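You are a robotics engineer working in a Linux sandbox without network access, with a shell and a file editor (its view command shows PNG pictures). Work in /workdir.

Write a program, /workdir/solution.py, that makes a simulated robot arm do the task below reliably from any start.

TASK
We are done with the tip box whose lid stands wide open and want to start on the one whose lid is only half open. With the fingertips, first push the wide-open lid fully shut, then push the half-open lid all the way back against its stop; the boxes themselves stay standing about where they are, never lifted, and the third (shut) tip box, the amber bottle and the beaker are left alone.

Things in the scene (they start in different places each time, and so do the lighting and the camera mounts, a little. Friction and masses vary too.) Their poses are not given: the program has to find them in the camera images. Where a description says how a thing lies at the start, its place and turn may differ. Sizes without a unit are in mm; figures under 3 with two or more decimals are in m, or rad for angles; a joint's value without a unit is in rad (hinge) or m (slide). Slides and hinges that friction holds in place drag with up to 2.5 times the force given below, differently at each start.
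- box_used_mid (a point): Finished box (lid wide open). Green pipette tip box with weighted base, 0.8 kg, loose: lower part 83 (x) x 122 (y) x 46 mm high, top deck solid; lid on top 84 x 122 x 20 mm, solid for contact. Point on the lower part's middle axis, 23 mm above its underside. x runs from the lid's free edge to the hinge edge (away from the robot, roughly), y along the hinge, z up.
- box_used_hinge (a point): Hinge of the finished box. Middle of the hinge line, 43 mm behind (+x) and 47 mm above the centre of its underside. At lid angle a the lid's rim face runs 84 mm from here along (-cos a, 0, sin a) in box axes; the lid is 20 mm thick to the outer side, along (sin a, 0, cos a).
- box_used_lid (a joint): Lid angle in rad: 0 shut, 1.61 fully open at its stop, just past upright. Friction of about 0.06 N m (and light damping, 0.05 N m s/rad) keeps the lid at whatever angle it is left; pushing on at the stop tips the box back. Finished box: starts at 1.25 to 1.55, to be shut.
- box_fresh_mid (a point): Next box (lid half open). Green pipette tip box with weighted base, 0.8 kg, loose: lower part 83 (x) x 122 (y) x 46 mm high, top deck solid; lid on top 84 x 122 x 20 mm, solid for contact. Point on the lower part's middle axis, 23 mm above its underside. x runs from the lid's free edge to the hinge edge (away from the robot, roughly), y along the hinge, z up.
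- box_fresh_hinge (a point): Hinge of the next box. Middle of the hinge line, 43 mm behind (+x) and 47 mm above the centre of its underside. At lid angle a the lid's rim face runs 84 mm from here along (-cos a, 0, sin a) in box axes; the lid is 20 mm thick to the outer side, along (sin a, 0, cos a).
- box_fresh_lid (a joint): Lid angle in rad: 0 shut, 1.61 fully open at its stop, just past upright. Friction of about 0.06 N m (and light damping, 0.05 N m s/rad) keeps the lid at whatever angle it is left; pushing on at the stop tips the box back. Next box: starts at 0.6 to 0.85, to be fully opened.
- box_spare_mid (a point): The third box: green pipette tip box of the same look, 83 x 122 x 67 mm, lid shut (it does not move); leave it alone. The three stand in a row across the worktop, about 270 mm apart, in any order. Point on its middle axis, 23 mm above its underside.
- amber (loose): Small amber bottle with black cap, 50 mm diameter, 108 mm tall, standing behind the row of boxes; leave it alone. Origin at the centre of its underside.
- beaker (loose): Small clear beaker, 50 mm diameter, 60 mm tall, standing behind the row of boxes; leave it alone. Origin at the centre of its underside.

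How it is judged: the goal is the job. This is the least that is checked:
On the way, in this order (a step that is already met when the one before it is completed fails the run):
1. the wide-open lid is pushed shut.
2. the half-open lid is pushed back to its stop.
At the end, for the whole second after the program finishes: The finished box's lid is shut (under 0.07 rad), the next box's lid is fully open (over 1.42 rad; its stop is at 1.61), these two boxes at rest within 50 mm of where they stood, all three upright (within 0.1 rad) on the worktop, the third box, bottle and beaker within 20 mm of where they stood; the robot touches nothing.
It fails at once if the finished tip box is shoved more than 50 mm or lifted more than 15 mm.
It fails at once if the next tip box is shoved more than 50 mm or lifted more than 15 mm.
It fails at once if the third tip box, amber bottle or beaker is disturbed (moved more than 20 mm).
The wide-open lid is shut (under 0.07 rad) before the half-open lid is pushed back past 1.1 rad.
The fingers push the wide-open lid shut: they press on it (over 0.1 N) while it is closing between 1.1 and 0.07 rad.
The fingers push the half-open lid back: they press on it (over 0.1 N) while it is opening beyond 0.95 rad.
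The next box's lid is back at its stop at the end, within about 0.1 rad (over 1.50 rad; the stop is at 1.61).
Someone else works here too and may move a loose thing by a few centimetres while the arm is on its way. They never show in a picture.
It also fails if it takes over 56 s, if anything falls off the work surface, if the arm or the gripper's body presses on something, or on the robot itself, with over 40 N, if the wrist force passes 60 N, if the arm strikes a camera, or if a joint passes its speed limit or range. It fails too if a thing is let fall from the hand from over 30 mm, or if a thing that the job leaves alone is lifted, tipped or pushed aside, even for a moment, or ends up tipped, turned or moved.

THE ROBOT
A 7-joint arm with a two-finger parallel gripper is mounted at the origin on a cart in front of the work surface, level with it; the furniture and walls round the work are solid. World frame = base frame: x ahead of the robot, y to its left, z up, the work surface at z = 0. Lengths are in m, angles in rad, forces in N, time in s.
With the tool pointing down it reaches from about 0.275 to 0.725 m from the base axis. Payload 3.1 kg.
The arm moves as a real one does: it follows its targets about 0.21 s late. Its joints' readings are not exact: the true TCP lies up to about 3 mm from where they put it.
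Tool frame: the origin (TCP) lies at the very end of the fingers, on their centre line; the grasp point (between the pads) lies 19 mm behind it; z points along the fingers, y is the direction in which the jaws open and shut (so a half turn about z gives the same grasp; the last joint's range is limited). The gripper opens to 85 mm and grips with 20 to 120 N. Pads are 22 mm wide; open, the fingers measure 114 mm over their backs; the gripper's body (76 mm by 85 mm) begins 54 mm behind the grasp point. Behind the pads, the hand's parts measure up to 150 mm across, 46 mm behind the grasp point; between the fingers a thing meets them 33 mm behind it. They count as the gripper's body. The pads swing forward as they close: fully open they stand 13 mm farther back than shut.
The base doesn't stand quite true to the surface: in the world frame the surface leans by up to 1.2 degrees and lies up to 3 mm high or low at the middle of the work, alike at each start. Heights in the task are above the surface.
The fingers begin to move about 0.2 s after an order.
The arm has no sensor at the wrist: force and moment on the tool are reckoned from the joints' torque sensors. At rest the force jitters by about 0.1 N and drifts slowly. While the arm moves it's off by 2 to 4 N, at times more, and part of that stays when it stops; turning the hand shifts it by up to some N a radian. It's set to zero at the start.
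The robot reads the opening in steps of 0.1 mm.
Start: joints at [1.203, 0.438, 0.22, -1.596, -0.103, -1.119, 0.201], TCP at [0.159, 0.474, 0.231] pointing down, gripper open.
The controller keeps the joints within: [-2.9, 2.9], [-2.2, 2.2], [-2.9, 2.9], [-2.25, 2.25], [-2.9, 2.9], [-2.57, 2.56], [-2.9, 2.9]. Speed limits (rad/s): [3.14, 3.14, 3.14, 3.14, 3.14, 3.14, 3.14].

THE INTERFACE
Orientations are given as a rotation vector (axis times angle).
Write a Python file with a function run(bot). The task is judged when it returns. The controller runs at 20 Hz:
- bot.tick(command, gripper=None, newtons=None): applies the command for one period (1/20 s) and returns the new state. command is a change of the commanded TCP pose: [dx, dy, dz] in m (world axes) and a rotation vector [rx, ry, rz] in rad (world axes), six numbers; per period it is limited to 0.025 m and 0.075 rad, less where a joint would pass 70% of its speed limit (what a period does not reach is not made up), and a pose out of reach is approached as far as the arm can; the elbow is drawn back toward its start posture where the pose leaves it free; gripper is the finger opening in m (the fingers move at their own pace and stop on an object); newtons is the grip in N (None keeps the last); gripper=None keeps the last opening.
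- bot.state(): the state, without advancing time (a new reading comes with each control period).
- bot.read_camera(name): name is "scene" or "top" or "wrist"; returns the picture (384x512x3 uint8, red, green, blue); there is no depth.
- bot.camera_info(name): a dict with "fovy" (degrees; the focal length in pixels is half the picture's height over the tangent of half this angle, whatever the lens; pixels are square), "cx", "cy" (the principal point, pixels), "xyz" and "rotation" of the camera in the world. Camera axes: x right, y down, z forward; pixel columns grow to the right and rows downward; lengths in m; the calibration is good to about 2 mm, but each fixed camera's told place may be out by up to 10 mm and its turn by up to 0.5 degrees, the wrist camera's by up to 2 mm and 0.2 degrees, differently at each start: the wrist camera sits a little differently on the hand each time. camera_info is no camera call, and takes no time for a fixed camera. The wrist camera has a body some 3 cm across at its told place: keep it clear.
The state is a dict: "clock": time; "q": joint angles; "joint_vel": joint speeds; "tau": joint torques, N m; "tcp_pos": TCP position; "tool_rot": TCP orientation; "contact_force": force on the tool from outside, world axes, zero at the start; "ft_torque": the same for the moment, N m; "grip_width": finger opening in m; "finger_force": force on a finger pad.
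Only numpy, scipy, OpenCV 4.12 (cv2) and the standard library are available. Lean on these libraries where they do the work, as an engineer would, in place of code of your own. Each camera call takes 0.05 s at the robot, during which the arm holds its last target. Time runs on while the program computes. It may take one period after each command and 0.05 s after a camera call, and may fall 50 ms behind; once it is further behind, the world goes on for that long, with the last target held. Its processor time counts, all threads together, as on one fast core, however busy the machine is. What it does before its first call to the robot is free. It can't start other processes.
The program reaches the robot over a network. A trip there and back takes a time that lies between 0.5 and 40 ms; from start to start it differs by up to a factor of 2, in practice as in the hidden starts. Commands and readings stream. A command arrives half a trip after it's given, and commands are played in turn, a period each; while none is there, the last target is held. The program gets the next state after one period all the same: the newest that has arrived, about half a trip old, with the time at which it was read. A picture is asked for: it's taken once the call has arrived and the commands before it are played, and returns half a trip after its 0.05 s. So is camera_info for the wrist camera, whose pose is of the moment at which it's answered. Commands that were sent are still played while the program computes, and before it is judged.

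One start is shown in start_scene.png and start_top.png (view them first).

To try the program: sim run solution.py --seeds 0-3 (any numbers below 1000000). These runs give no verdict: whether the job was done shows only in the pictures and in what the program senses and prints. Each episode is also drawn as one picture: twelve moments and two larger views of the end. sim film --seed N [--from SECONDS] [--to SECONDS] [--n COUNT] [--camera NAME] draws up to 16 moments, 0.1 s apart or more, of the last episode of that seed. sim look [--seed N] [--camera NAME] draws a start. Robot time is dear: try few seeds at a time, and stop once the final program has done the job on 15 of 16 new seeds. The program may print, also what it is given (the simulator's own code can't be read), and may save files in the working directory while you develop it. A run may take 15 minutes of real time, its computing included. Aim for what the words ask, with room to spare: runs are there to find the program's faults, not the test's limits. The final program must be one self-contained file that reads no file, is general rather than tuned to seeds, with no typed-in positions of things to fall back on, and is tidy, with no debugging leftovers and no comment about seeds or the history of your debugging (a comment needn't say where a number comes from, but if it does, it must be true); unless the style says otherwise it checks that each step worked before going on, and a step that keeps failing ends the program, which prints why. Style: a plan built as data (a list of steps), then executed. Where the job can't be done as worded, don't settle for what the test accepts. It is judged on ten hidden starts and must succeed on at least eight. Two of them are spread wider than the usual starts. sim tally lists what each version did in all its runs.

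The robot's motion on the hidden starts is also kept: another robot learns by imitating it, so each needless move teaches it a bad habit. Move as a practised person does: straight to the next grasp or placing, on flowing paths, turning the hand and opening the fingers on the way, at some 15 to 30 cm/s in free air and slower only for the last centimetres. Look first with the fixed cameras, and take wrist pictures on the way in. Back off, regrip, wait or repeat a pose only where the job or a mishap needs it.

View /workdir/start_scene.png

View /workdir/start_top.png

```bash
cd /workdir; ls -la; sim --help; sim run --help; sim look --help; sim film --help; python3 -V; nproc
```

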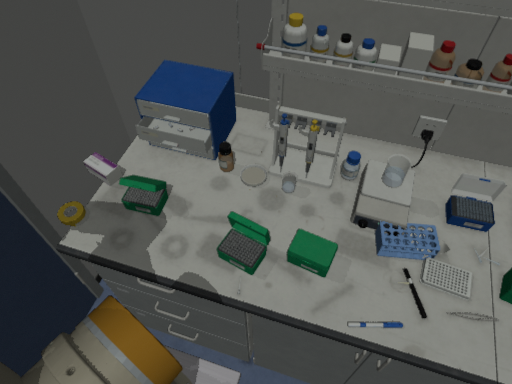

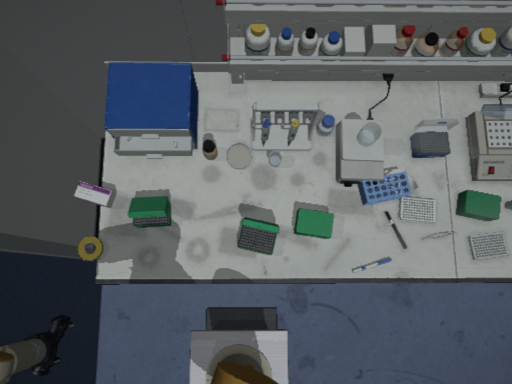

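```text
total 488
drwxr-xr-x  3 agent agent   4096 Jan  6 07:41 .
drwxr-xr-x 23 root  root    4096 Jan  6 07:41 ..
drwxr-xr-x  2 agent agent   4096 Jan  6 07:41 pics
-rw-r--r--  1 agent agent 234683 Jan  1  1970 start_scene.png
-rw-r--r--  1 agent agent 246566 Jan  1  1970 start_top.png
usage: sim [-h] {run,look,film,tally} ...

positional arguments:
  {run,look,film,tally}

options:
  -h, --help            show this help message and exit
usage: sim run [-h] [--seeds SEEDS] [--film] program

positional arguments:
  program

options:
  -h, --help     show this help message and exit
  --seeds SEEDS
  --film
usage: sim look [-h] [--seed SEED] [--camera CAMERA]

options:
  -h, --help       show this help message and exit
  --seed SEED
  --camera CAMERA
usage: sim film [-h] [--seed SEED] [--from START] [--to STOP] [--n N]
                [--camera CAMERA]

options:
  -h, --help       show this help message and exit
  --seed SEED
  --from START
  --to STOP
  --n N
  --camera CAMERA
Python 3.13.15
4
```

```bash
cd /workdir; mkdir -p dev data; cat > dev/grab.py <<'E'
import numpy as np, cv2, pickle, time,os
def run(bot):
    d={}
    d['state']=bot.state()
    for n in ['scene','top','wrist']:
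        d[n]=bot.read_camera(n); d[n+'_info']=bot.camera_info(n)
        print(n,d[n+'_info'])
    print(d['state'])
    k=0
    while os.path.exists(f'/workdir/data/s{k}.pkl'): k+=1
    pickle.dump(d,open(f'/workdir/data/s{k}.pkl','wb'))
E
sim run dev/grab.py --seeds 0-1; ls -R . ; sim look --seed 2 --camera top; sim tally
```

```text
seed 0: ran (1.61 s)
  peaks (forces smoothed over 0.04 s; joint_speed as a share of its limit): {'wrist_N': 0.22, 'joint_speed': 0.0}
  printed:
    scene {'fovy': 54.182835206644, 'cx': 250.74506077868014, 'cy': 192.78825322732675, 'xyz': array([-0.0361624 , -0.27202375,  0.97046096]), 'rotation': array([-2.06008977,  1.55252844, -0.46877103])}
    top {'fovy': 49.03168065918463, 'cx': 253.08895543212782, 'cy': 192.60942368541853, 'xyz': array([ 0.35551265, -0.03011269,  1.41826373]), 'rotation': array([-2.10773948,  2.12417066, -0.20224181])}
    wrist {'fovy': 50.464591670798676, 'cx': 255.73919845697526, 'cy': 186.56442492713094, 'xyz': array([0.16579506, 0.55619626, 0.37240853]), 'rotation': array([ 2.77539663, -0.45059794, -0.07740637])}
    {'clock': 0.0, 'q': array([ 1.20341995,  0.43796652,  0.22062906, -1.60163293, -0.10169803,
           -1.11935601,  0.20130504]), 'joint_vel': array([-0.00457945, -0.00123555, -0.00397254,  0.00039003, -0.00048436,
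            0.0007576 ,  0.00029446]), 'tau': array([-5.52257131e-01, -8.81613017e+01, -3.53194747e+00,  2.08307888e+01,
           -1.83662869e+00, -1.38896750e-01,  6.94310231e-03]), 'tcp_pos': array([0.15757851, 0.47139299, 0.22939326]), 'tool_rot': array([ 2.54705364,  1.83366079, -0.00825449]), 'contact_force': array([0., 0., 0.]), 'ft_torque': array([-0.00437681, -0.00283109, -0.00658342]), 'finger_force': 0.0, 'grip_width': 0.085386}
seed 1: ran (1.57 s)
  peaks (forces smoothed over 0.04 s; joint_speed as a share of its limit): {'wrist_N': 0.22, 'joint_speed': 0.0}
  printed:
    scene {'fovy': 54.182835206644, 'cx': 250.74506077868014, 'cy': 192.78825322732675, 'xyz': array([-0.0182651 , -0.25246278,  0.96936566]), 'rotation': array([-2.0762682 ,  1.50894566, -0.49060483])}
    top {'fovy': 49.03168065918463, 'cx': 253.08895543212782, 'cy': 192.60942368541853, 'xyz': array([ 0.35031274, -0.03924069,  1.41056084]), 'rotation': array([-2.10790733,  2.14933815, -0.17940816])}
    wrist {'fovy': 50.464591670798676, 'cx': 255.73919845697526, 'cy': 186.56442492713094, 'xyz': array([0.16585557, 0.55616957, 0.37239935]), 'rotation': array([ 2.77534679, -0.45074144, -0.07738718])}
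    {'clock': 0.0, 'q': array([ 1.20342345,  0.43796973,  0.22062418, -1.60163641, -0.10169704,
           -1.11934674,  0.20129811]), 'joint_vel': array([-4.43655100e-03, -8.72642207e-04, -2.10814797e-03,  1.23540696e-03,
           -3.61696601e-04,  1.58490900e-05,  5.74424168e-04]), 'tau': array([-5.51244333e-01, -8.81537655e+01, -3.52832455e+00,  2.08397597e+01,
           -1.82991556e+00, -1.36002330e-01,  6.82510608e-03]), 'tcp_pos': array([0.15757856, 0.47139347, 0.22939076]), 'tool_rot': array([ 2.54704947,  1.83366915, -0.00825198]), 'contact_force': array([0., 0., 0.]), 'ft_torque': array([ 0.00649659, -0.01486389,  0.00439763]), 'finger_force': 0.0, 'grip_width': 0.085386}
2 run
.:
data
dev
pics
start_scene.png
start_top.png

./data:
s0.pkl
s1.pkl

./dev:
grab.py

./pics:
picture: /workdir/pics/look_1.png
version 1, dev/grab.py: 2 runs, on seeds 0-1; peak wrist force 0 N, highest fall 0 mm, largest shift of a thing to be left alone 0 mm
The program as it stands hasn't run.
```

```bash
cd /workdir; cat > dev/v.py <<'E'
import pickle,cv2,numpy as np
rows=[]
for k in (0,1):
    d=pickle.load(open(f'data/s{k}.pkl','rb'))
    rows.append(np.hstack([d[n] for n in ('scene','top','wrist')]))
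cv2.imwrite('dev/o.png',np.vstack(rows)[...,::-1])
d=pickle.load(open(f'data/s0.pkl','rb'))
a=cv2.resize(d['scene'][150:300,90:370],None,fx=5,fy=5,interpolation=cv2.INTER_CUBIC)
b=cv2.resize(d['top'][150:300,90:370],None,fx=5,fy=5,interpolation=cv2.INTER_CUBIC)
cv2.imwrite('dev/o2.png',np.vstack([a,b])[...,::-1])
E
python3 dev/v.py; python3 -c "
import cv2;print(cv2.imread('pics/look_1.png').shape)"; ls -R pics
```

View /workdir/dev/o.png

View /workdir/dev/o2.png

```text
(384, 512, 3)
pics:
look_1.png
```

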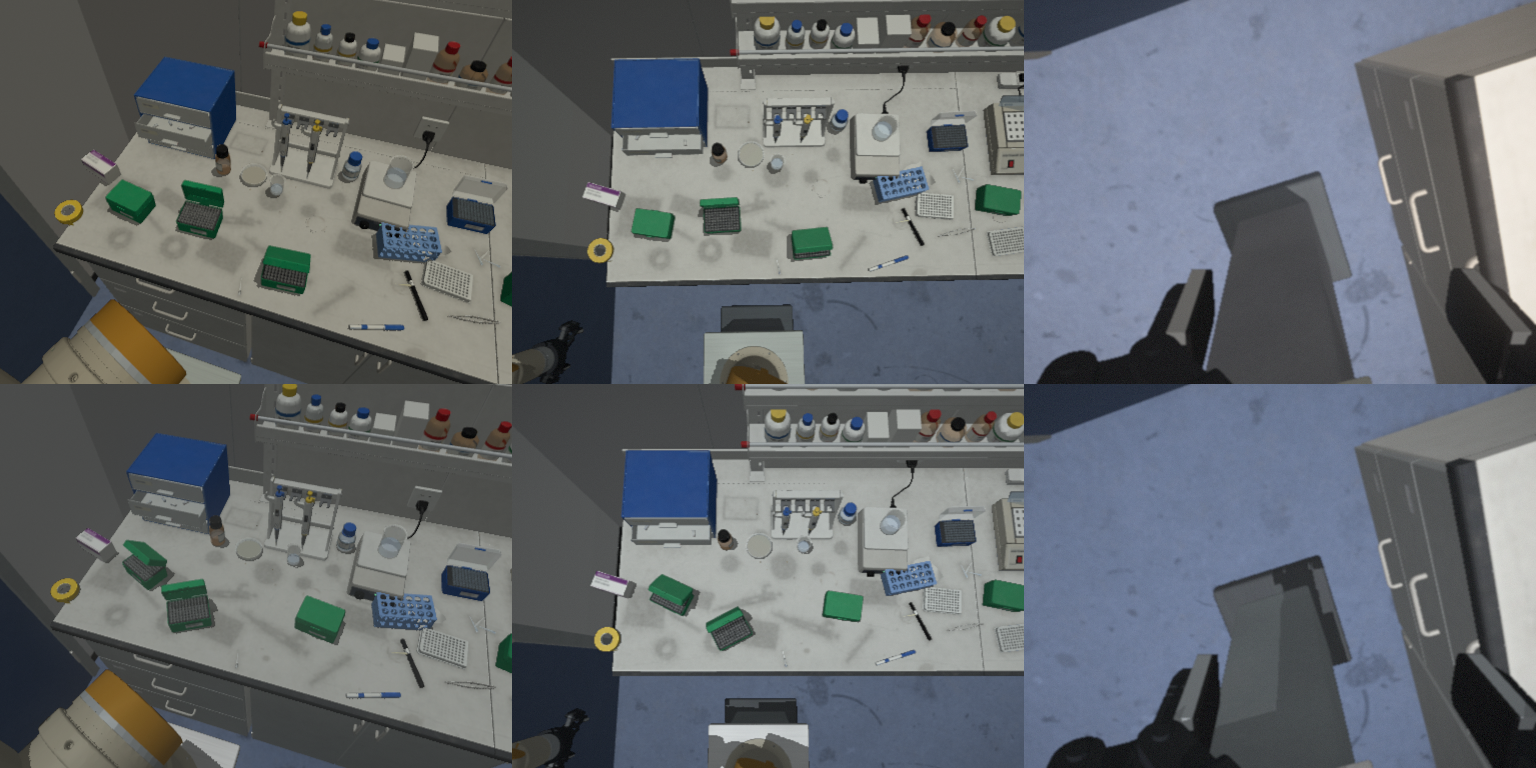

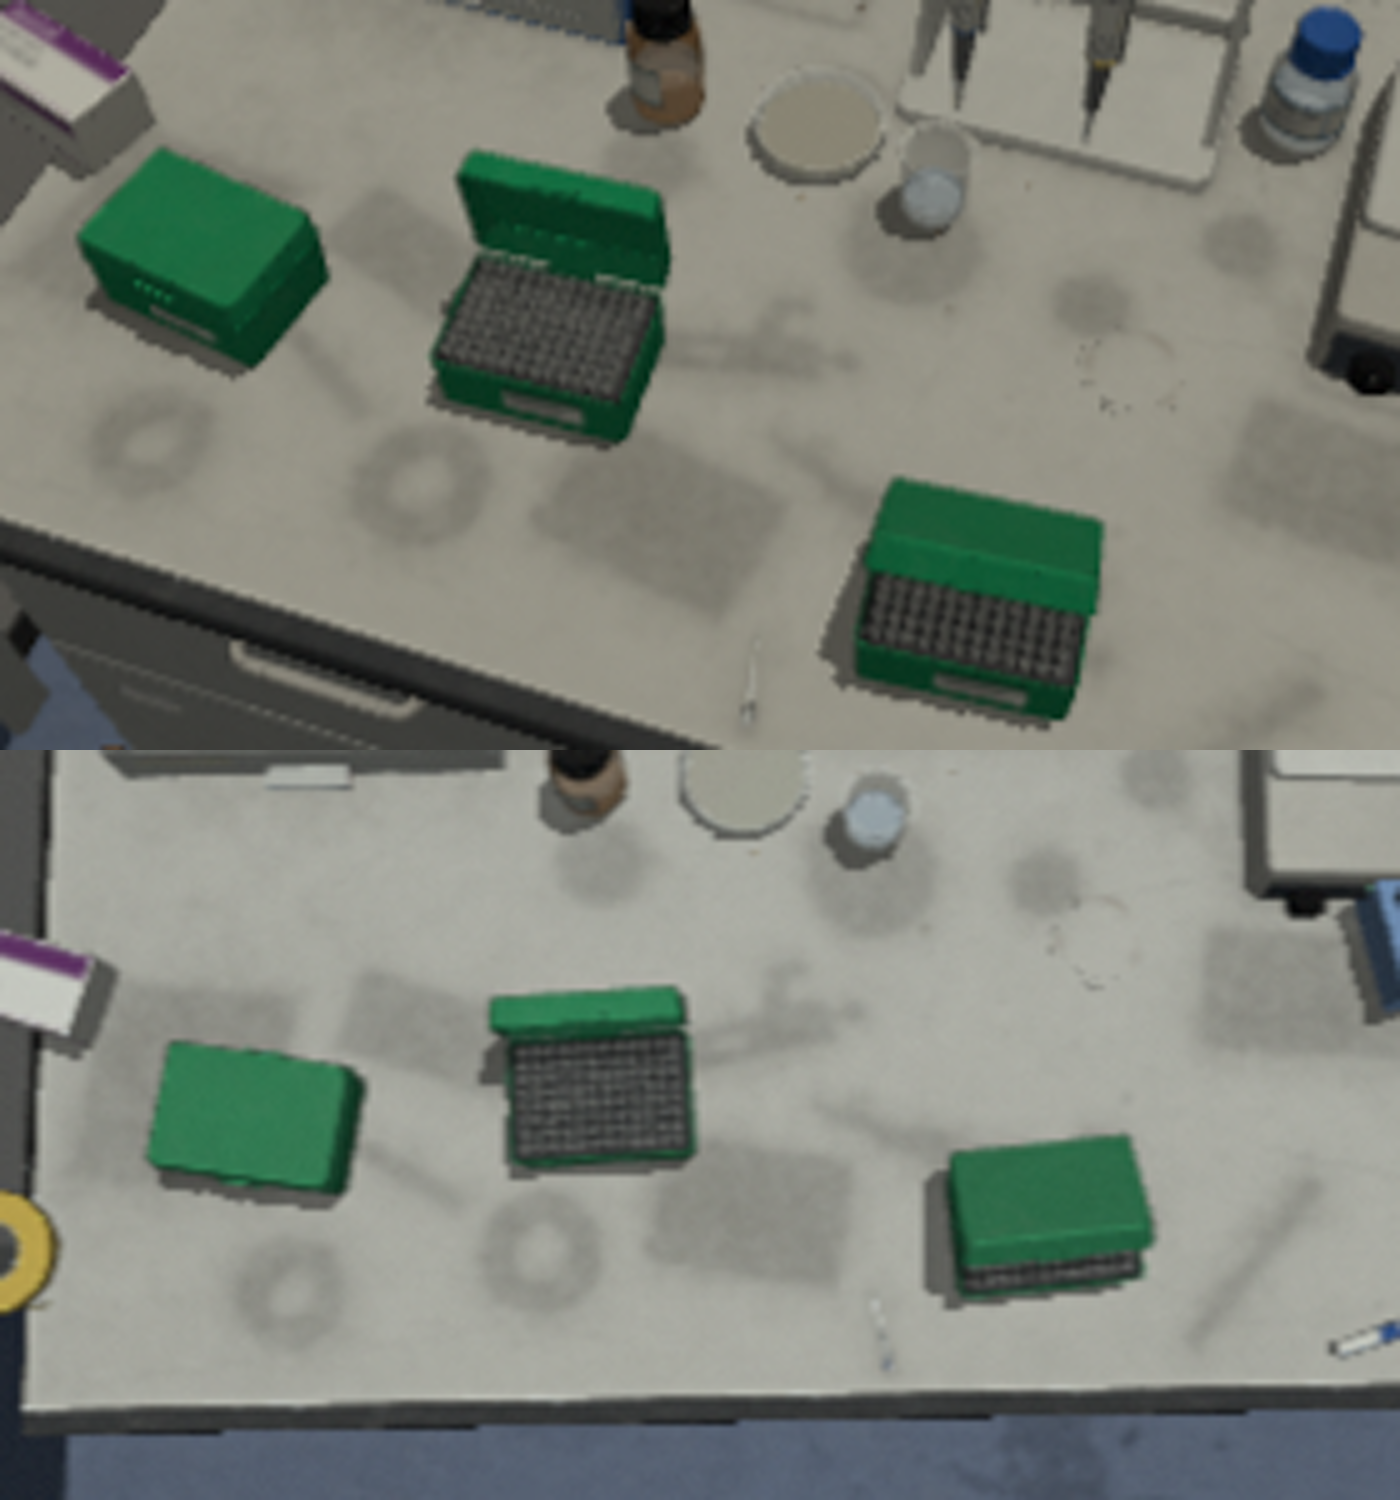

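```bash
cd /workdir; for s in $(seq 3 22); do p=$(sim look --seed $s --camera top | grep -o '/workdir.*png'); cp $p data/top_$s.png; done; python3 -c "
import cv2,numpy as np
im=[cv2.resize(cv2.imread(f'data/top_{s}.png')[110:300,70:420],None,fx=1.3,fy=1.3) for s in range(3,23)]
cv2.imwrite('dev/o.png',np.vstack([np.hstack(im[i:i+4]) for i in range(0,20,4)]))"
```

View /workdir/dev/o.png

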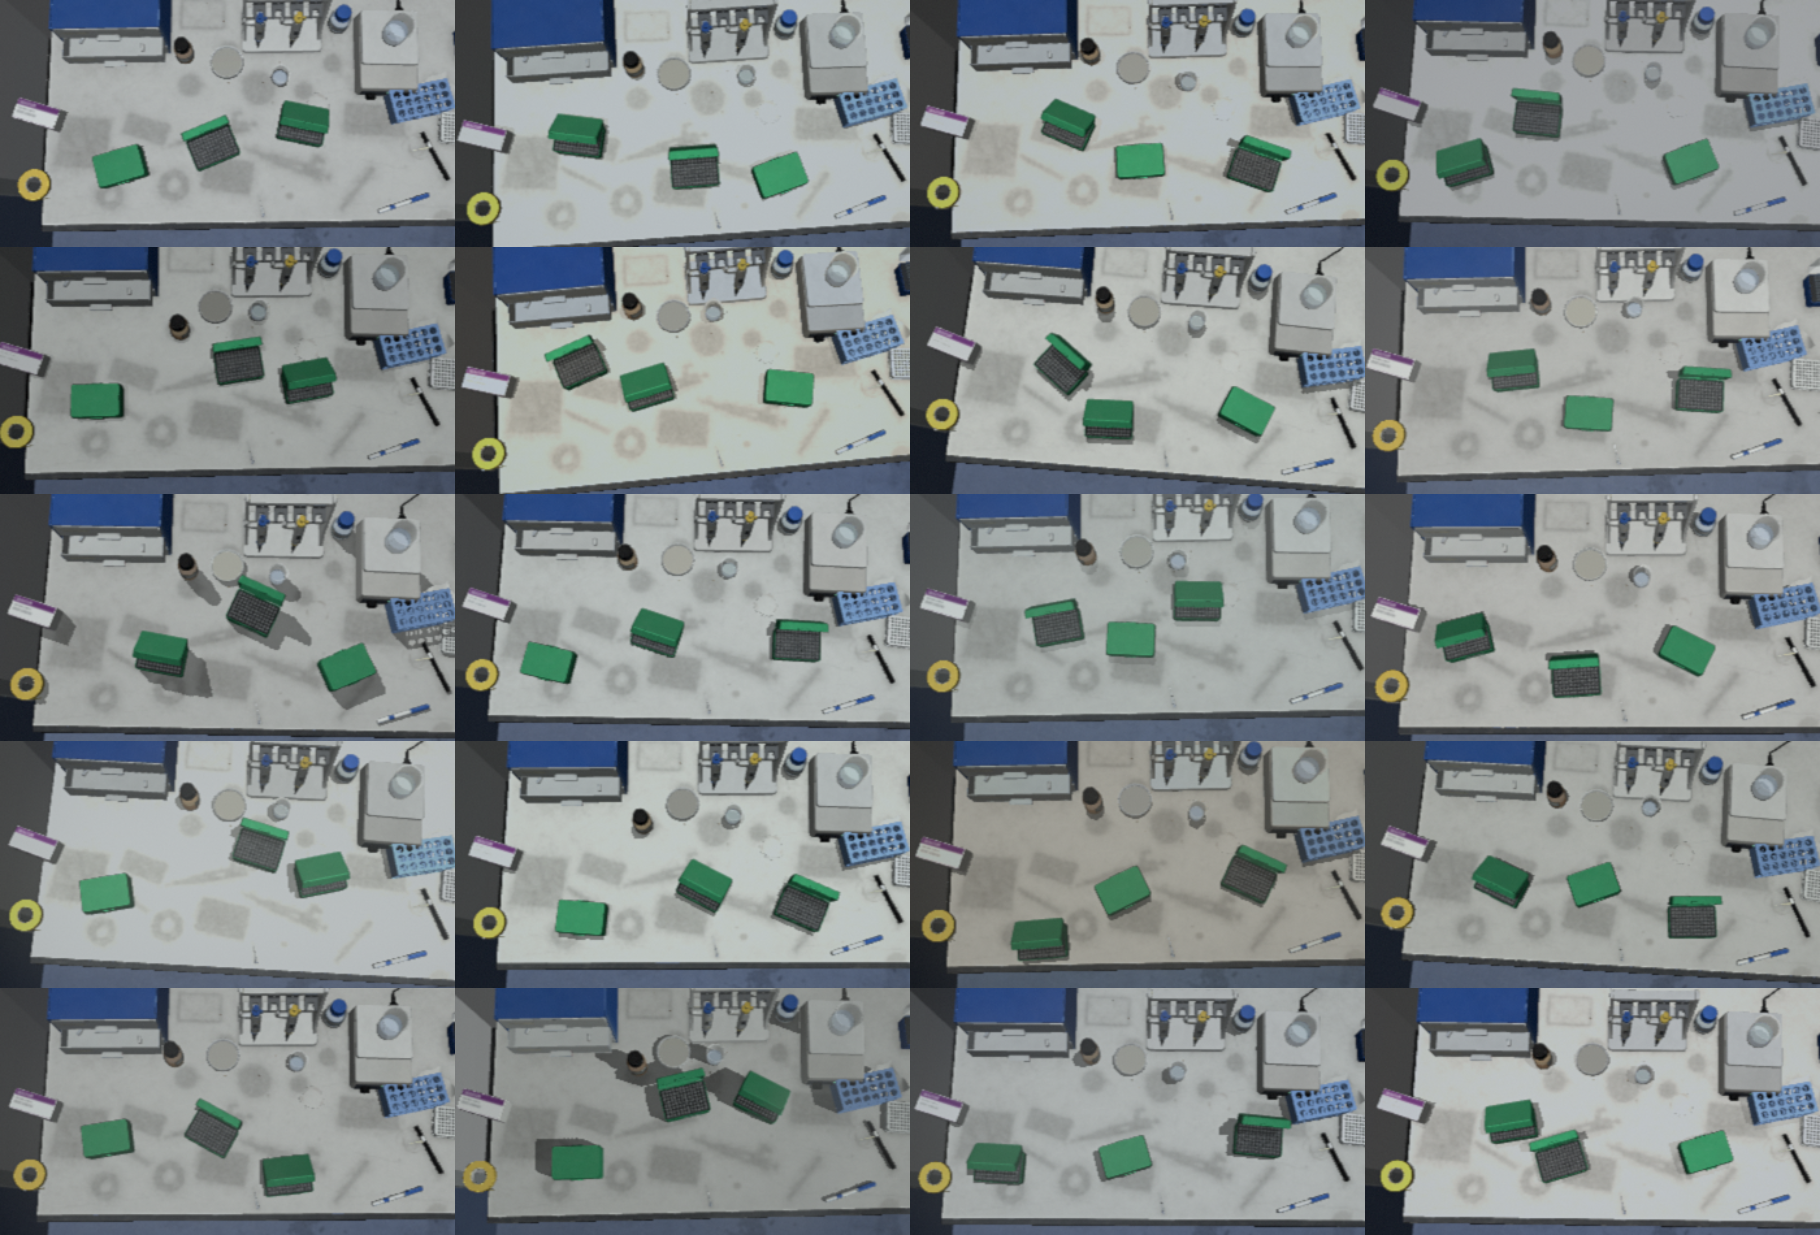

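```bash
cd /workdir; cat > dev/a.py <<'E'
import pickle,cv2,numpy as np
from scipy.spatial.transform import Rotation as R
d=pickle.load(open('data/s0.pkl','rb'))
def ray(n,u,v):
    i=d[n+'_info'];f=192/np.tan(np.radians(i['fovy'])/2)
    r=R.from_rotvec(i['rotation']).apply([(u-i['cx'])/f,(v-i['cy'])/f,1]);return i['xyz'],r/np.linalg.norm(r)
def tri(a,b):
    (o1,r1),(o2,r2)=ray('scene',*a),ray('top',*b)
    t=np.linalg.lstsq(np.c_[r1,-r2],o2-o1,rcond=None)[0];p=o1+t[0]*r1;q=o2+t[1]*r2
    return np.round((p+q)/2,3),round(np.linalg.norm(p-q),3)
print('blue top front right',tri((212,113),(187,123)))
print('blue top front left',tri((136,94),(102,123)))
print('pipette blue top',tri((283,119),(265,120)))
print('pipette yellow top',tri((316,126),(295,121)))
print('bottle cap',tri((222,150),(206,148)))
print('shelf end',tri((262,45),(222,52)))
print('purple',tri((98,160),(90,192)))
print('drawer',tri((170,138),(143,146)))
s=d['state'];T=R.from_rotvec(s['tool_rot']);w=d['wrist_info']
print(T.inv().apply(w['xyz']-s['tcp_pos']),(T.inv()*R.from_rotvec(w['rotation'])).as_matrix())
g=d['top'].mean(2)
pts=[]
for u in range(110,510,10):
    c=g[265:292,u];dd=np.diff(c);k=np.argmin(dd);ww=np.clip(-dd[k-2:k+3],0,None);pts.append((u,265+k+.5+(ww*np.arange(-2,3)).sum()/ww.sum()))
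pts=np.array(pts);c=np.polyfit(pts[:,0]-253,pts[:,1],2);print(c,np.std(pts[:,1]-np.polyval(c,pts[:,0]-253)), 'k1~',c[0]*421**2/(c[2]-192))
print(d['scene'][200,105:160:3],d['scene'][175:240:3,200])
cv2.imwrite('dev/o.png',cv2.resize(np.vstack([d['scene'][20:230,60:460],d['top'][20:230,60:460]]),None,fx=3.5,fy=3.5,interpolation=cv2.INTER_CUBIC)[...,::-1])
E
python3 dev/a.py
```

View /workdir/dev/o.png

```text
blue top front right (array([0.781, 0.153, 0.201]), np.float64(0.013))
blue top front left (array([0.781, 0.408, 0.214]), np.float64(0.007))
pipette blue top (array([ 0.765, -0.076,  0.253]), np.float64(0.006))
pipette yellow top (array([ 0.761, -0.167,  0.254]), np.float64(0.015))
bottle cap (array([0.73 , 0.108, 0.104]), np.float64(0.012))
shelf end (array([0.916, 0.035, 0.37 ]), np.float64(0.01))
purple (array([0.601, 0.492, 0.065]), np.float64(0.008))
drawer (array([0.754, 0.314, 0.072]), np.float64(0.024))
[ 0.0821477  -0.019123   -0.14350269] [[ 6.71904217e-04 -9.46931284e-01 -3.21435363e-01]
 [ 9.99999615e-01  8.17726734e-04 -3.18655257e-04]
 [ 5.64590921e-04 -3.21435025e-01  9.46931468e-01]]
[-1.82345721e-06 -1.90490824e-02  2.78575258e+02] 0.1923319231777148 k1~ -0.0037330686045841245
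[[121 120 109]
 [ 12  56  33]
 [ 19  81  49]
 [ 28 108  64]
 [ 28 107  65]
 [ 28 108  65]
 [ 28 108  66]
 [ 28 108  65]
 [ 27 107  64]
 [ 29 107  65]
 [ 29 107  64]
 [ 30 107  64]
 [ 30 108  65]
 [ 33 107  65]
 [ 10  65  38]
 [  9  72  42]
 [  8  52  30]
 [135 134 122]
 [128 126 115]] [[150 148 136]
 [152 149 137]
 [151 149 136]
 [ 20 108  64]
 [ 19 108  64]
 [  9  54  31]
 [  6  52  29]
 [  6  54  31]
 [ 11  62  37]
 [ 19  65  41]
 [ 61  66  60]
 [ 77  77  72]
 [ 69  69  65]
 [ 76  75  71]
 [ 67  67  64]
 [ 54  54  52]
 [ 74  74  70]
 [ 49  50  47]
 [ 11  48  29]
 [ 72  72  66]
 [ 58  70  58]
 [134 132 120]]
```

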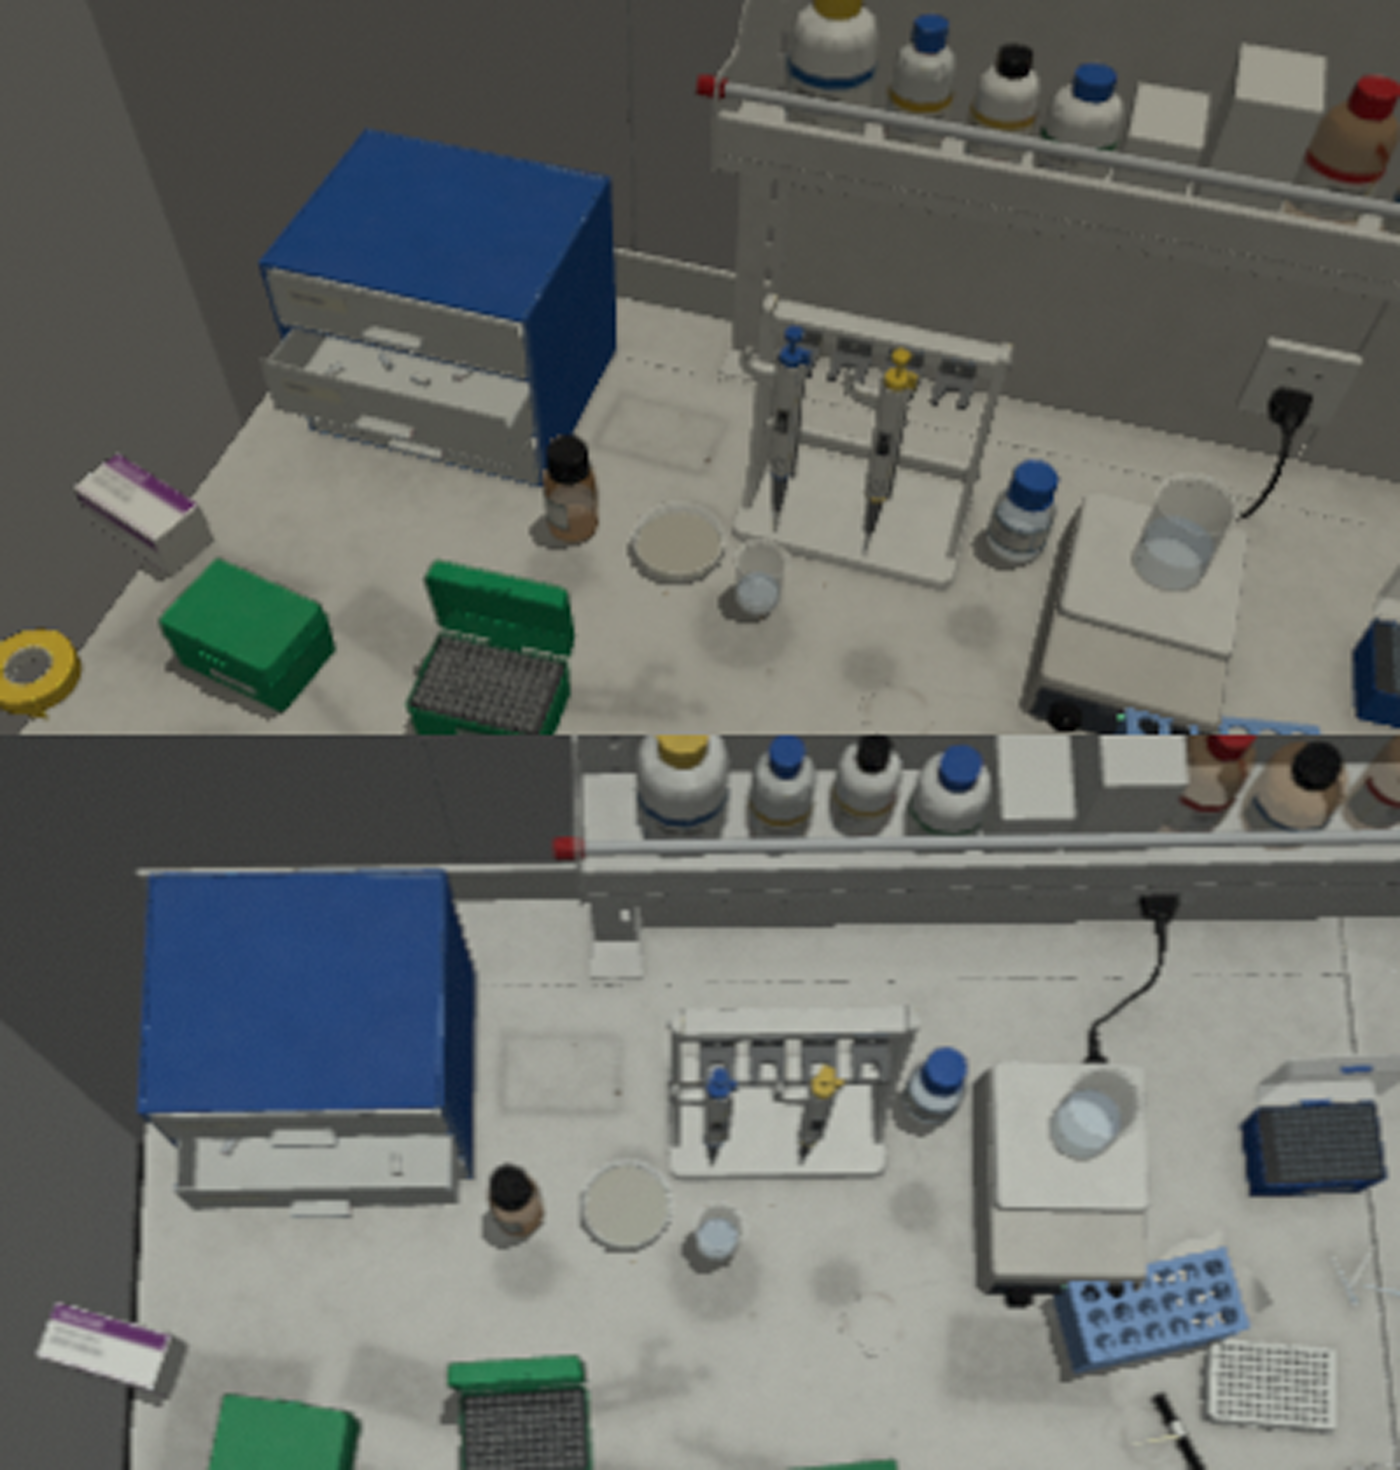

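```bash
cd /workdir; cat > dev/per.py <<'E'
import cv2
import numpy as np
from scipy.optimize import least_squares, linear_sum_assignment
from scipy.spatial.transform import Rotation

HINGE = np.array([0.043, 0.0, 0.047])
LID_LENGTH, LID_THICK, HALF_WIDTH = 0.084, 0.020, 0.061
UNIT = np.array([[i, j, k] for i in (0, 1) for j in (-1, 1) for k in (0, 1)], float)
BODY = (UNIT - [0.5, 0, 0]) * [0.083, HALF_WIDTH, 0.046]
DECK = (UNIT - [0.5, 0, 0]) * [0.076, 0.057, 0.004] + [0,0,0.046]
def lid_axes(a):
    return np.array([-np.cos(a), 0, np.sin(a)]), np.array([np.sin(a), 0, np.cos(a)])
def to_world(b,p):
    c,s=np.cos(b[3]),np.sin(b[3])
    return p@np.array([[c,s,0],[-s,c,0],[0,0,1]])+b[:3]
def solids(b):
    al,out=lid_axes(b[4])
    lid=HINGE+UNIT@np.array([al*LID_LENGTH,[0,HALF_WIDTH,0],out*LID_THICK])
    return to_world(b,np.vstack([BODY,DECK,lid]))
def green(img):
    r,g,b=cv2.split(img.astype(np.float32))
    return ((g-r>0.2*(g+r)+4)&(g>1.12*b)).astype(np.uint8)
class View:
    def __init__(s,img,info):
        s.img=img;s.green=green(img);s.pos=np.array(info['xyz']);s.R=Rotation.from_rotvec(info['rotation']).as_matrix()
        s.f=192/np.tan(np.radians(info['fovy'])/2);s.c=np.array([info['cx'],info['cy']])
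    def project(s,p):
        q=(p-s.pos)@s.R
        return q[...,:2]/q[...,2:]*s.f+s.c
    def lift(s,uv,z):
        r=np.c_[(uv-s.c)/s.f,np.ones(len(uv))]@s.R.T
        return s.pos+r*((z-s.pos[2])/r[:,2:])
    def hulls(s,b):
        return [cv2.convexHull(p)[:,0] for p in s.project(solids(b)).astype(np.float32).reshape(3,8,2)]
def match(v,b,reach):
    hs=v.hulls(b);al=np.vstack(hs);lo=np.floor(al.min(0)).astype(int)-2;hi=np.ceil(al.max(0)).astype(int)+3
    t=np.zeros((hi-lo)[::-1],np.float32)
    for h,val in zip(hs,(1,-1,1)): cv2.fillConvexPoly(t,np.round((h-lo)*16).astype(np.int32),val,8,4)
    m=int(reach*v.f/np.linalg.norm(b[:3]-v.pos))
    size=hi-lo+2*m
    roi=cv2.warpAffine(v.green,np.float32([[1,0,m-lo[0]],[0,1,m-lo[1]]]),tuple(size)).astype(np.float32)
    sc=cv2.matchTemplate(roi,t+(t>0),cv2.TM_CCORR)-(t>0).sum()
    _,best,_,at=cv2.minMaxLoc(sc)
    mid=b[:3]+[0,0,.05]
    p=v.lift(v.project(mid)[None]+np.array(at)-m,mid[2])[0]
    return best,p[:2]
def find(views):
    top=views[0]
    p=top.lift(np.argwhere(top.green)[:,::-1],0.06)[:,:2]
    p=p[(np.linalg.norm(p,axis=1)<0.8)&(np.abs(p[:,1])<0.6)&(p[:,0]>.2)].astype(np.float32)
    _,_,cs=cv2.kmeans(p,3,None,(3,30,1e-4),5,cv2.KMEANS_PP_CENTERS)
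    S=np.zeros((3,3));B={}
    for i,c in enumerate(cs):
        for j,a in enumerate((1.4,.72,0)):
            best=None
            for yaw in np.radians(np.arange(-48,49,8)):
                b=np.array([*c,0,yaw,a]);r=[match(v,b,.07) for v in views]
                s=sum(x[0] for x in r)
                if best is None or s>best[0]: b[:2]=np.mean([x[1] for x in r],0);best=s,b
            S[j,i],B[j,i]=best
    print(S)
    return [B[k] for k in zip(*linear_sum_assignment(-S))]
def draw(v,bs,k=4):
    im=cv2.resize(v.img,None,fx=k,fy=k,interpolation=cv2.INTER_CUBIC)
    for b in bs:
        for h,c in zip(v.hulls(b),((255,0,0),(255,255,0),(255,0,255))): cv2.polylines(im,[np.round(((h+.5)*k-.5)*16).astype(np.int32)],True,c,1,cv2.LINE_AA,4)
    return im
if __name__=='__main__':
    import pickle,time
    o=[]
    for k in (0,1):
        d=pickle.load(open(f'data/s{k}.pkl','rb'));t=time.time()
        vs=[View(d[n],d[n+'_info']) for n in ('top','scene')]
        bs=find(vs);print(np.round(bs,3),time.time()-t)
        o.append(np.hstack([draw(v,bs,3)[450:900,270:1110] for v in vs]))
    cv2.imwrite('dev/o.png',np.vstack(o)[...,::-1])
E
python3 dev/per.py
```

View /workdir/dev/o.png

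```text
[[ 255.  104.  872.]
 [1224.  914. -168.]
 [ 881. 1853. -413.]]
[[ 0.513  0.102  0.     0.     1.4  ]
 [ 0.417 -0.184  0.     0.14   0.72 ]
 [ 0.5    0.331  0.    -0.279  0.   ]] 0.19342827796936035
[[  59.  257.  351.]
 [ 678.  975.  -15.]
 [1847.  552. -526.]]
[[ 0.439  0.09   0.     0.419  1.4  ]
 [ 0.564  0.291  0.    -0.419  0.72 ]
 [ 0.528 -0.276  0.    -0.14   0.   ]] 0.18272709846496582
```

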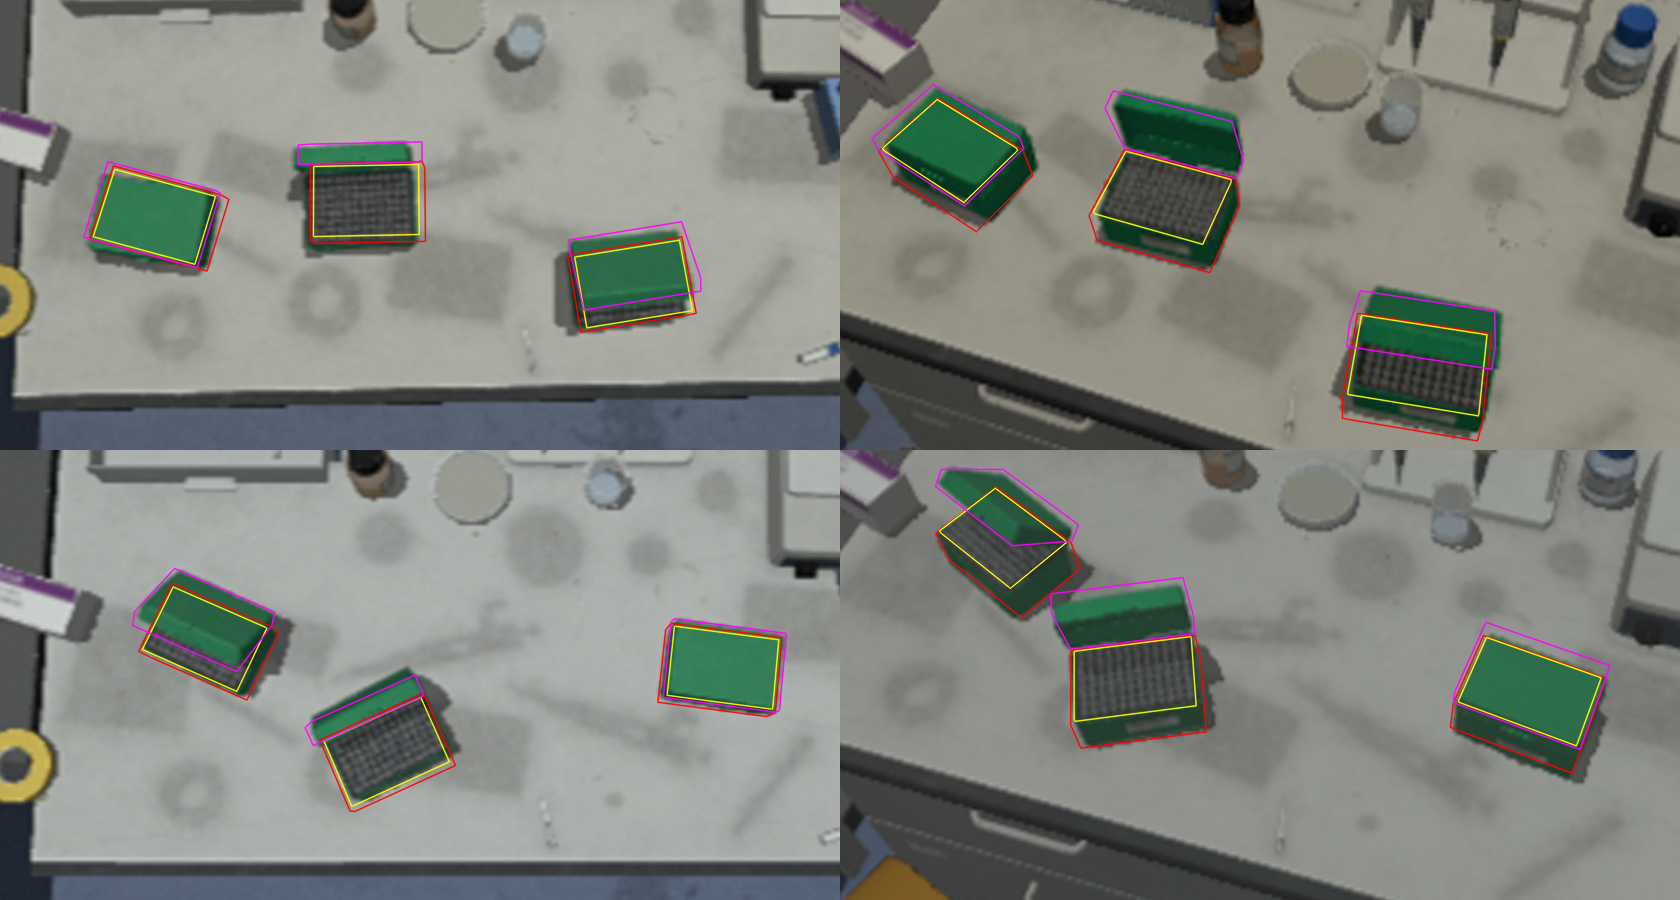

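```bash
cd /workdir; (sed '/^if __name__/,$d' dev/per.py; cat <<'E'
import pickle
def run(bot):
    L={'st':[],'pics':[]}
    vs=[View(bot.read_camera(n),bot.camera_info(n)) for n in ('top','scene')]
    bs=find(vs);L['bs']=bs
    s=bot.state();cur=[s['tcp_pos'].copy(),Rotation.from_rotvec(s['tool_rot'])]
    def tick(p,r):
        s=bot.tick(np.r_[p-cur[0],(r*cur[1].inv()).as_rotvec()],0.0);cur[:]=p,r
        L['st'].append(dict(s,cmd=p.copy(),cmdr=r.as_rotvec()));return s
    def pic(tag,both=True):
        c0=bot.state()['clock']
        i0=bot.camera_info('wrist') if both else None;c1=bot.state()['clock']
        im=bot.read_camera('wrist');c2=bot.state()['clock']
        i1=bot.camera_info('wrist') if both else None;c3=bot.state()['clock']
        L['pics'].append(dict(tag=tag,im=im,i0=i0,i1=i1,c=(c0,c1,c2,c3),n=len(L['st']),st=bot.state()))
    def go(b,p,lean,T,mid=None,both=True):
        P=to_world(b,np.array(p));R=Rotation.from_euler('ZYX',[b[3],-lean,np.pi])
        p0,r0=cur;d=(R*r0.inv()).as_rotvec();n=int(T*20)
        for i in range(1,n+1):
            u=.5-.5*np.cos(np.pi*i/n);tick(p0+u*(P-p0),Rotation.from_rotvec(u*d)*r0)
            if mid and i==n//2: pic(mid,both)
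    def rest(tag):
        for i in range(10): tick(*cur)
        pic(tag)
    pic('start')
    b=bs[0]
    go(b,[-.04,0,.24],.3,3);rest(0)
    go(b,[.06,0,.2],.3,.8,'m0');rest(0)
    go(b,[-.04,0.04,.2],.3,.8,'m0',False);rest(0)
    go(b,[.0,0,.18],.1,1);rest(0)
    go(b,[.09,0,.16],.4,1.5);rest(0)
    b=bs[1]
    go(b,[-.04,0,.22],.2,2);rest(1)
    go(b,[-.075,0,.16],.2,1);rest(1)
    go(b,[-.07,0,.11],.2,1);rest(1)
    go(b,[-.07,0,.22],.2,1)
    b=bs[2]
    go(b,[-.02,0,.2],.3,3);rest(2)
    go(b,[-.01,0,.11],.3,1);rest(2)
    pickle.dump(L,open('/workdir/data/obs.pkl','wb'))
E
) > dev/obs.py; sim run dev/obs.py --seeds 0
cat > dev/b.py <<'E'
import sys;sys.path.insert(0,'dev')
from per import *
import pickle
np.set_printoptions(precision=4,suppress=True,linewidth=160)
L=pickle.load(open('data/obs.pkl','rb'));o=[]
for p in L['pics']:
    s=p['st'];T=Rotation.from_rotvec(s['tool_rot']);w=p['i1']
    print(p['tag'],np.array(p['c']),L['st'][max(0,p['n']-1)]['clock'],L['st'][min(p['n'],len(L['st'])-1)]['clock'],w and (T.inv().apply(w['xyz']-s['tcp_pos']),(T.inv()*Rotation.from_rotvec(w['rotation'])).as_rotvec()))
    if p['tag']!='start': o.append(draw(View(p['im'],w),[L['bs'][int(str(p['tag'])[-1])]],1) if w else p['im'])
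cv2.imwrite('dev/o.png',np.vstack([np.hstack(o[i:i+4]) for i in (0,4,8)])[...,::-1])
E
python3 dev/b.py
```

View /workdir/dev/o.png

```text
seed 0: ran (24.92 s, 0.16 s of it while the program computed)
  peaks (forces smoothed over 0.04 s; joint_speed as a share of its limit): {'wrist_N': 1.22, 'joint_speed': 0.33}
  printed:
    [[ 360.   64.  256.]
     [ -20.  679.  986.]
     [-523. 1849.  549.]]
seed 0 drawn, picture: /workdir/pics/film_3_0.png
1 run
start [0.325  0.3583 0.45   0.4917] 0.5417 0.5417 (array([ 0.0822, -0.0192, -0.1435]), array([-0.2564, -0.2572,  1.5546]))
0 [3.9917 4.0417 4.1333 4.1667] 3.9917 4.2167 (array([ 0.0822, -0.0192, -0.1435]), array([-0.2564, -0.2572,  1.5546]))
m0 [4.5667 4.6083 4.7    4.7417] 4.5667 4.7917 (array([ 0.0813, -0.0192, -0.1443]), array([-0.2562, -0.2569,  1.5546]))
0 [5.6417 5.6917 5.775  5.8167] 5.6417 5.8667 (array([ 0.0822, -0.0192, -0.1435]), array([-0.2564, -0.2572,  1.5546]))
m0 [6.2167 6.2167 6.3083 6.3083] 6.2167 6.3583 None
0 [7.2083 7.2583 7.35   7.3833] 7.2083 7.4333 (array([ 0.0822, -0.0192, -0.1435]), array([-0.2564, -0.2572,  1.5546]))
0 [8.8833 8.925  9.0167 9.0583] 8.8833 9.1083 (array([ 0.0821, -0.0192, -0.1435]), array([-0.2564, -0.2572,  1.5546]))
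0 [11.0583 11.1083 11.1917 11.2333] 11.0583 11.2833 (array([ 0.0822, -0.0192, -0.1435]), array([-0.2564, -0.2572,  1.5546]))
1 [13.7333 13.775  13.8667 13.9083] 13.7333 13.9583 (array([ 0.0822, -0.0193, -0.1435]), array([-0.2563, -0.2572,  1.5546]))
1 [15.4083 15.45   15.5417 15.5833] 15.4083 15.6333 (array([ 0.0822, -0.0192, -0.1435]), array([-0.2564, -0.2572,  1.5546]))
1 [17.0833 17.1333 17.225  17.2583] 17.0833 17.3083 (array([ 0.0822, -0.0192, -0.1435]), array([-0.2564, -0.2572,  1.5546]))
2 [21.7583 21.8    21.8917 21.9333] 21.7583 21.9833 (array([ 0.0822, -0.0192, -0.1435]), array([-0.2564, -0.2572,  1.5546]))
2 [23.4333 23.4833 23.5667 23.6083] 23.4333 23.4333 (array([ 0.0822, -0.0192, -0.1435]), array([-0.2564, -0.2572,  1.5546]))
```

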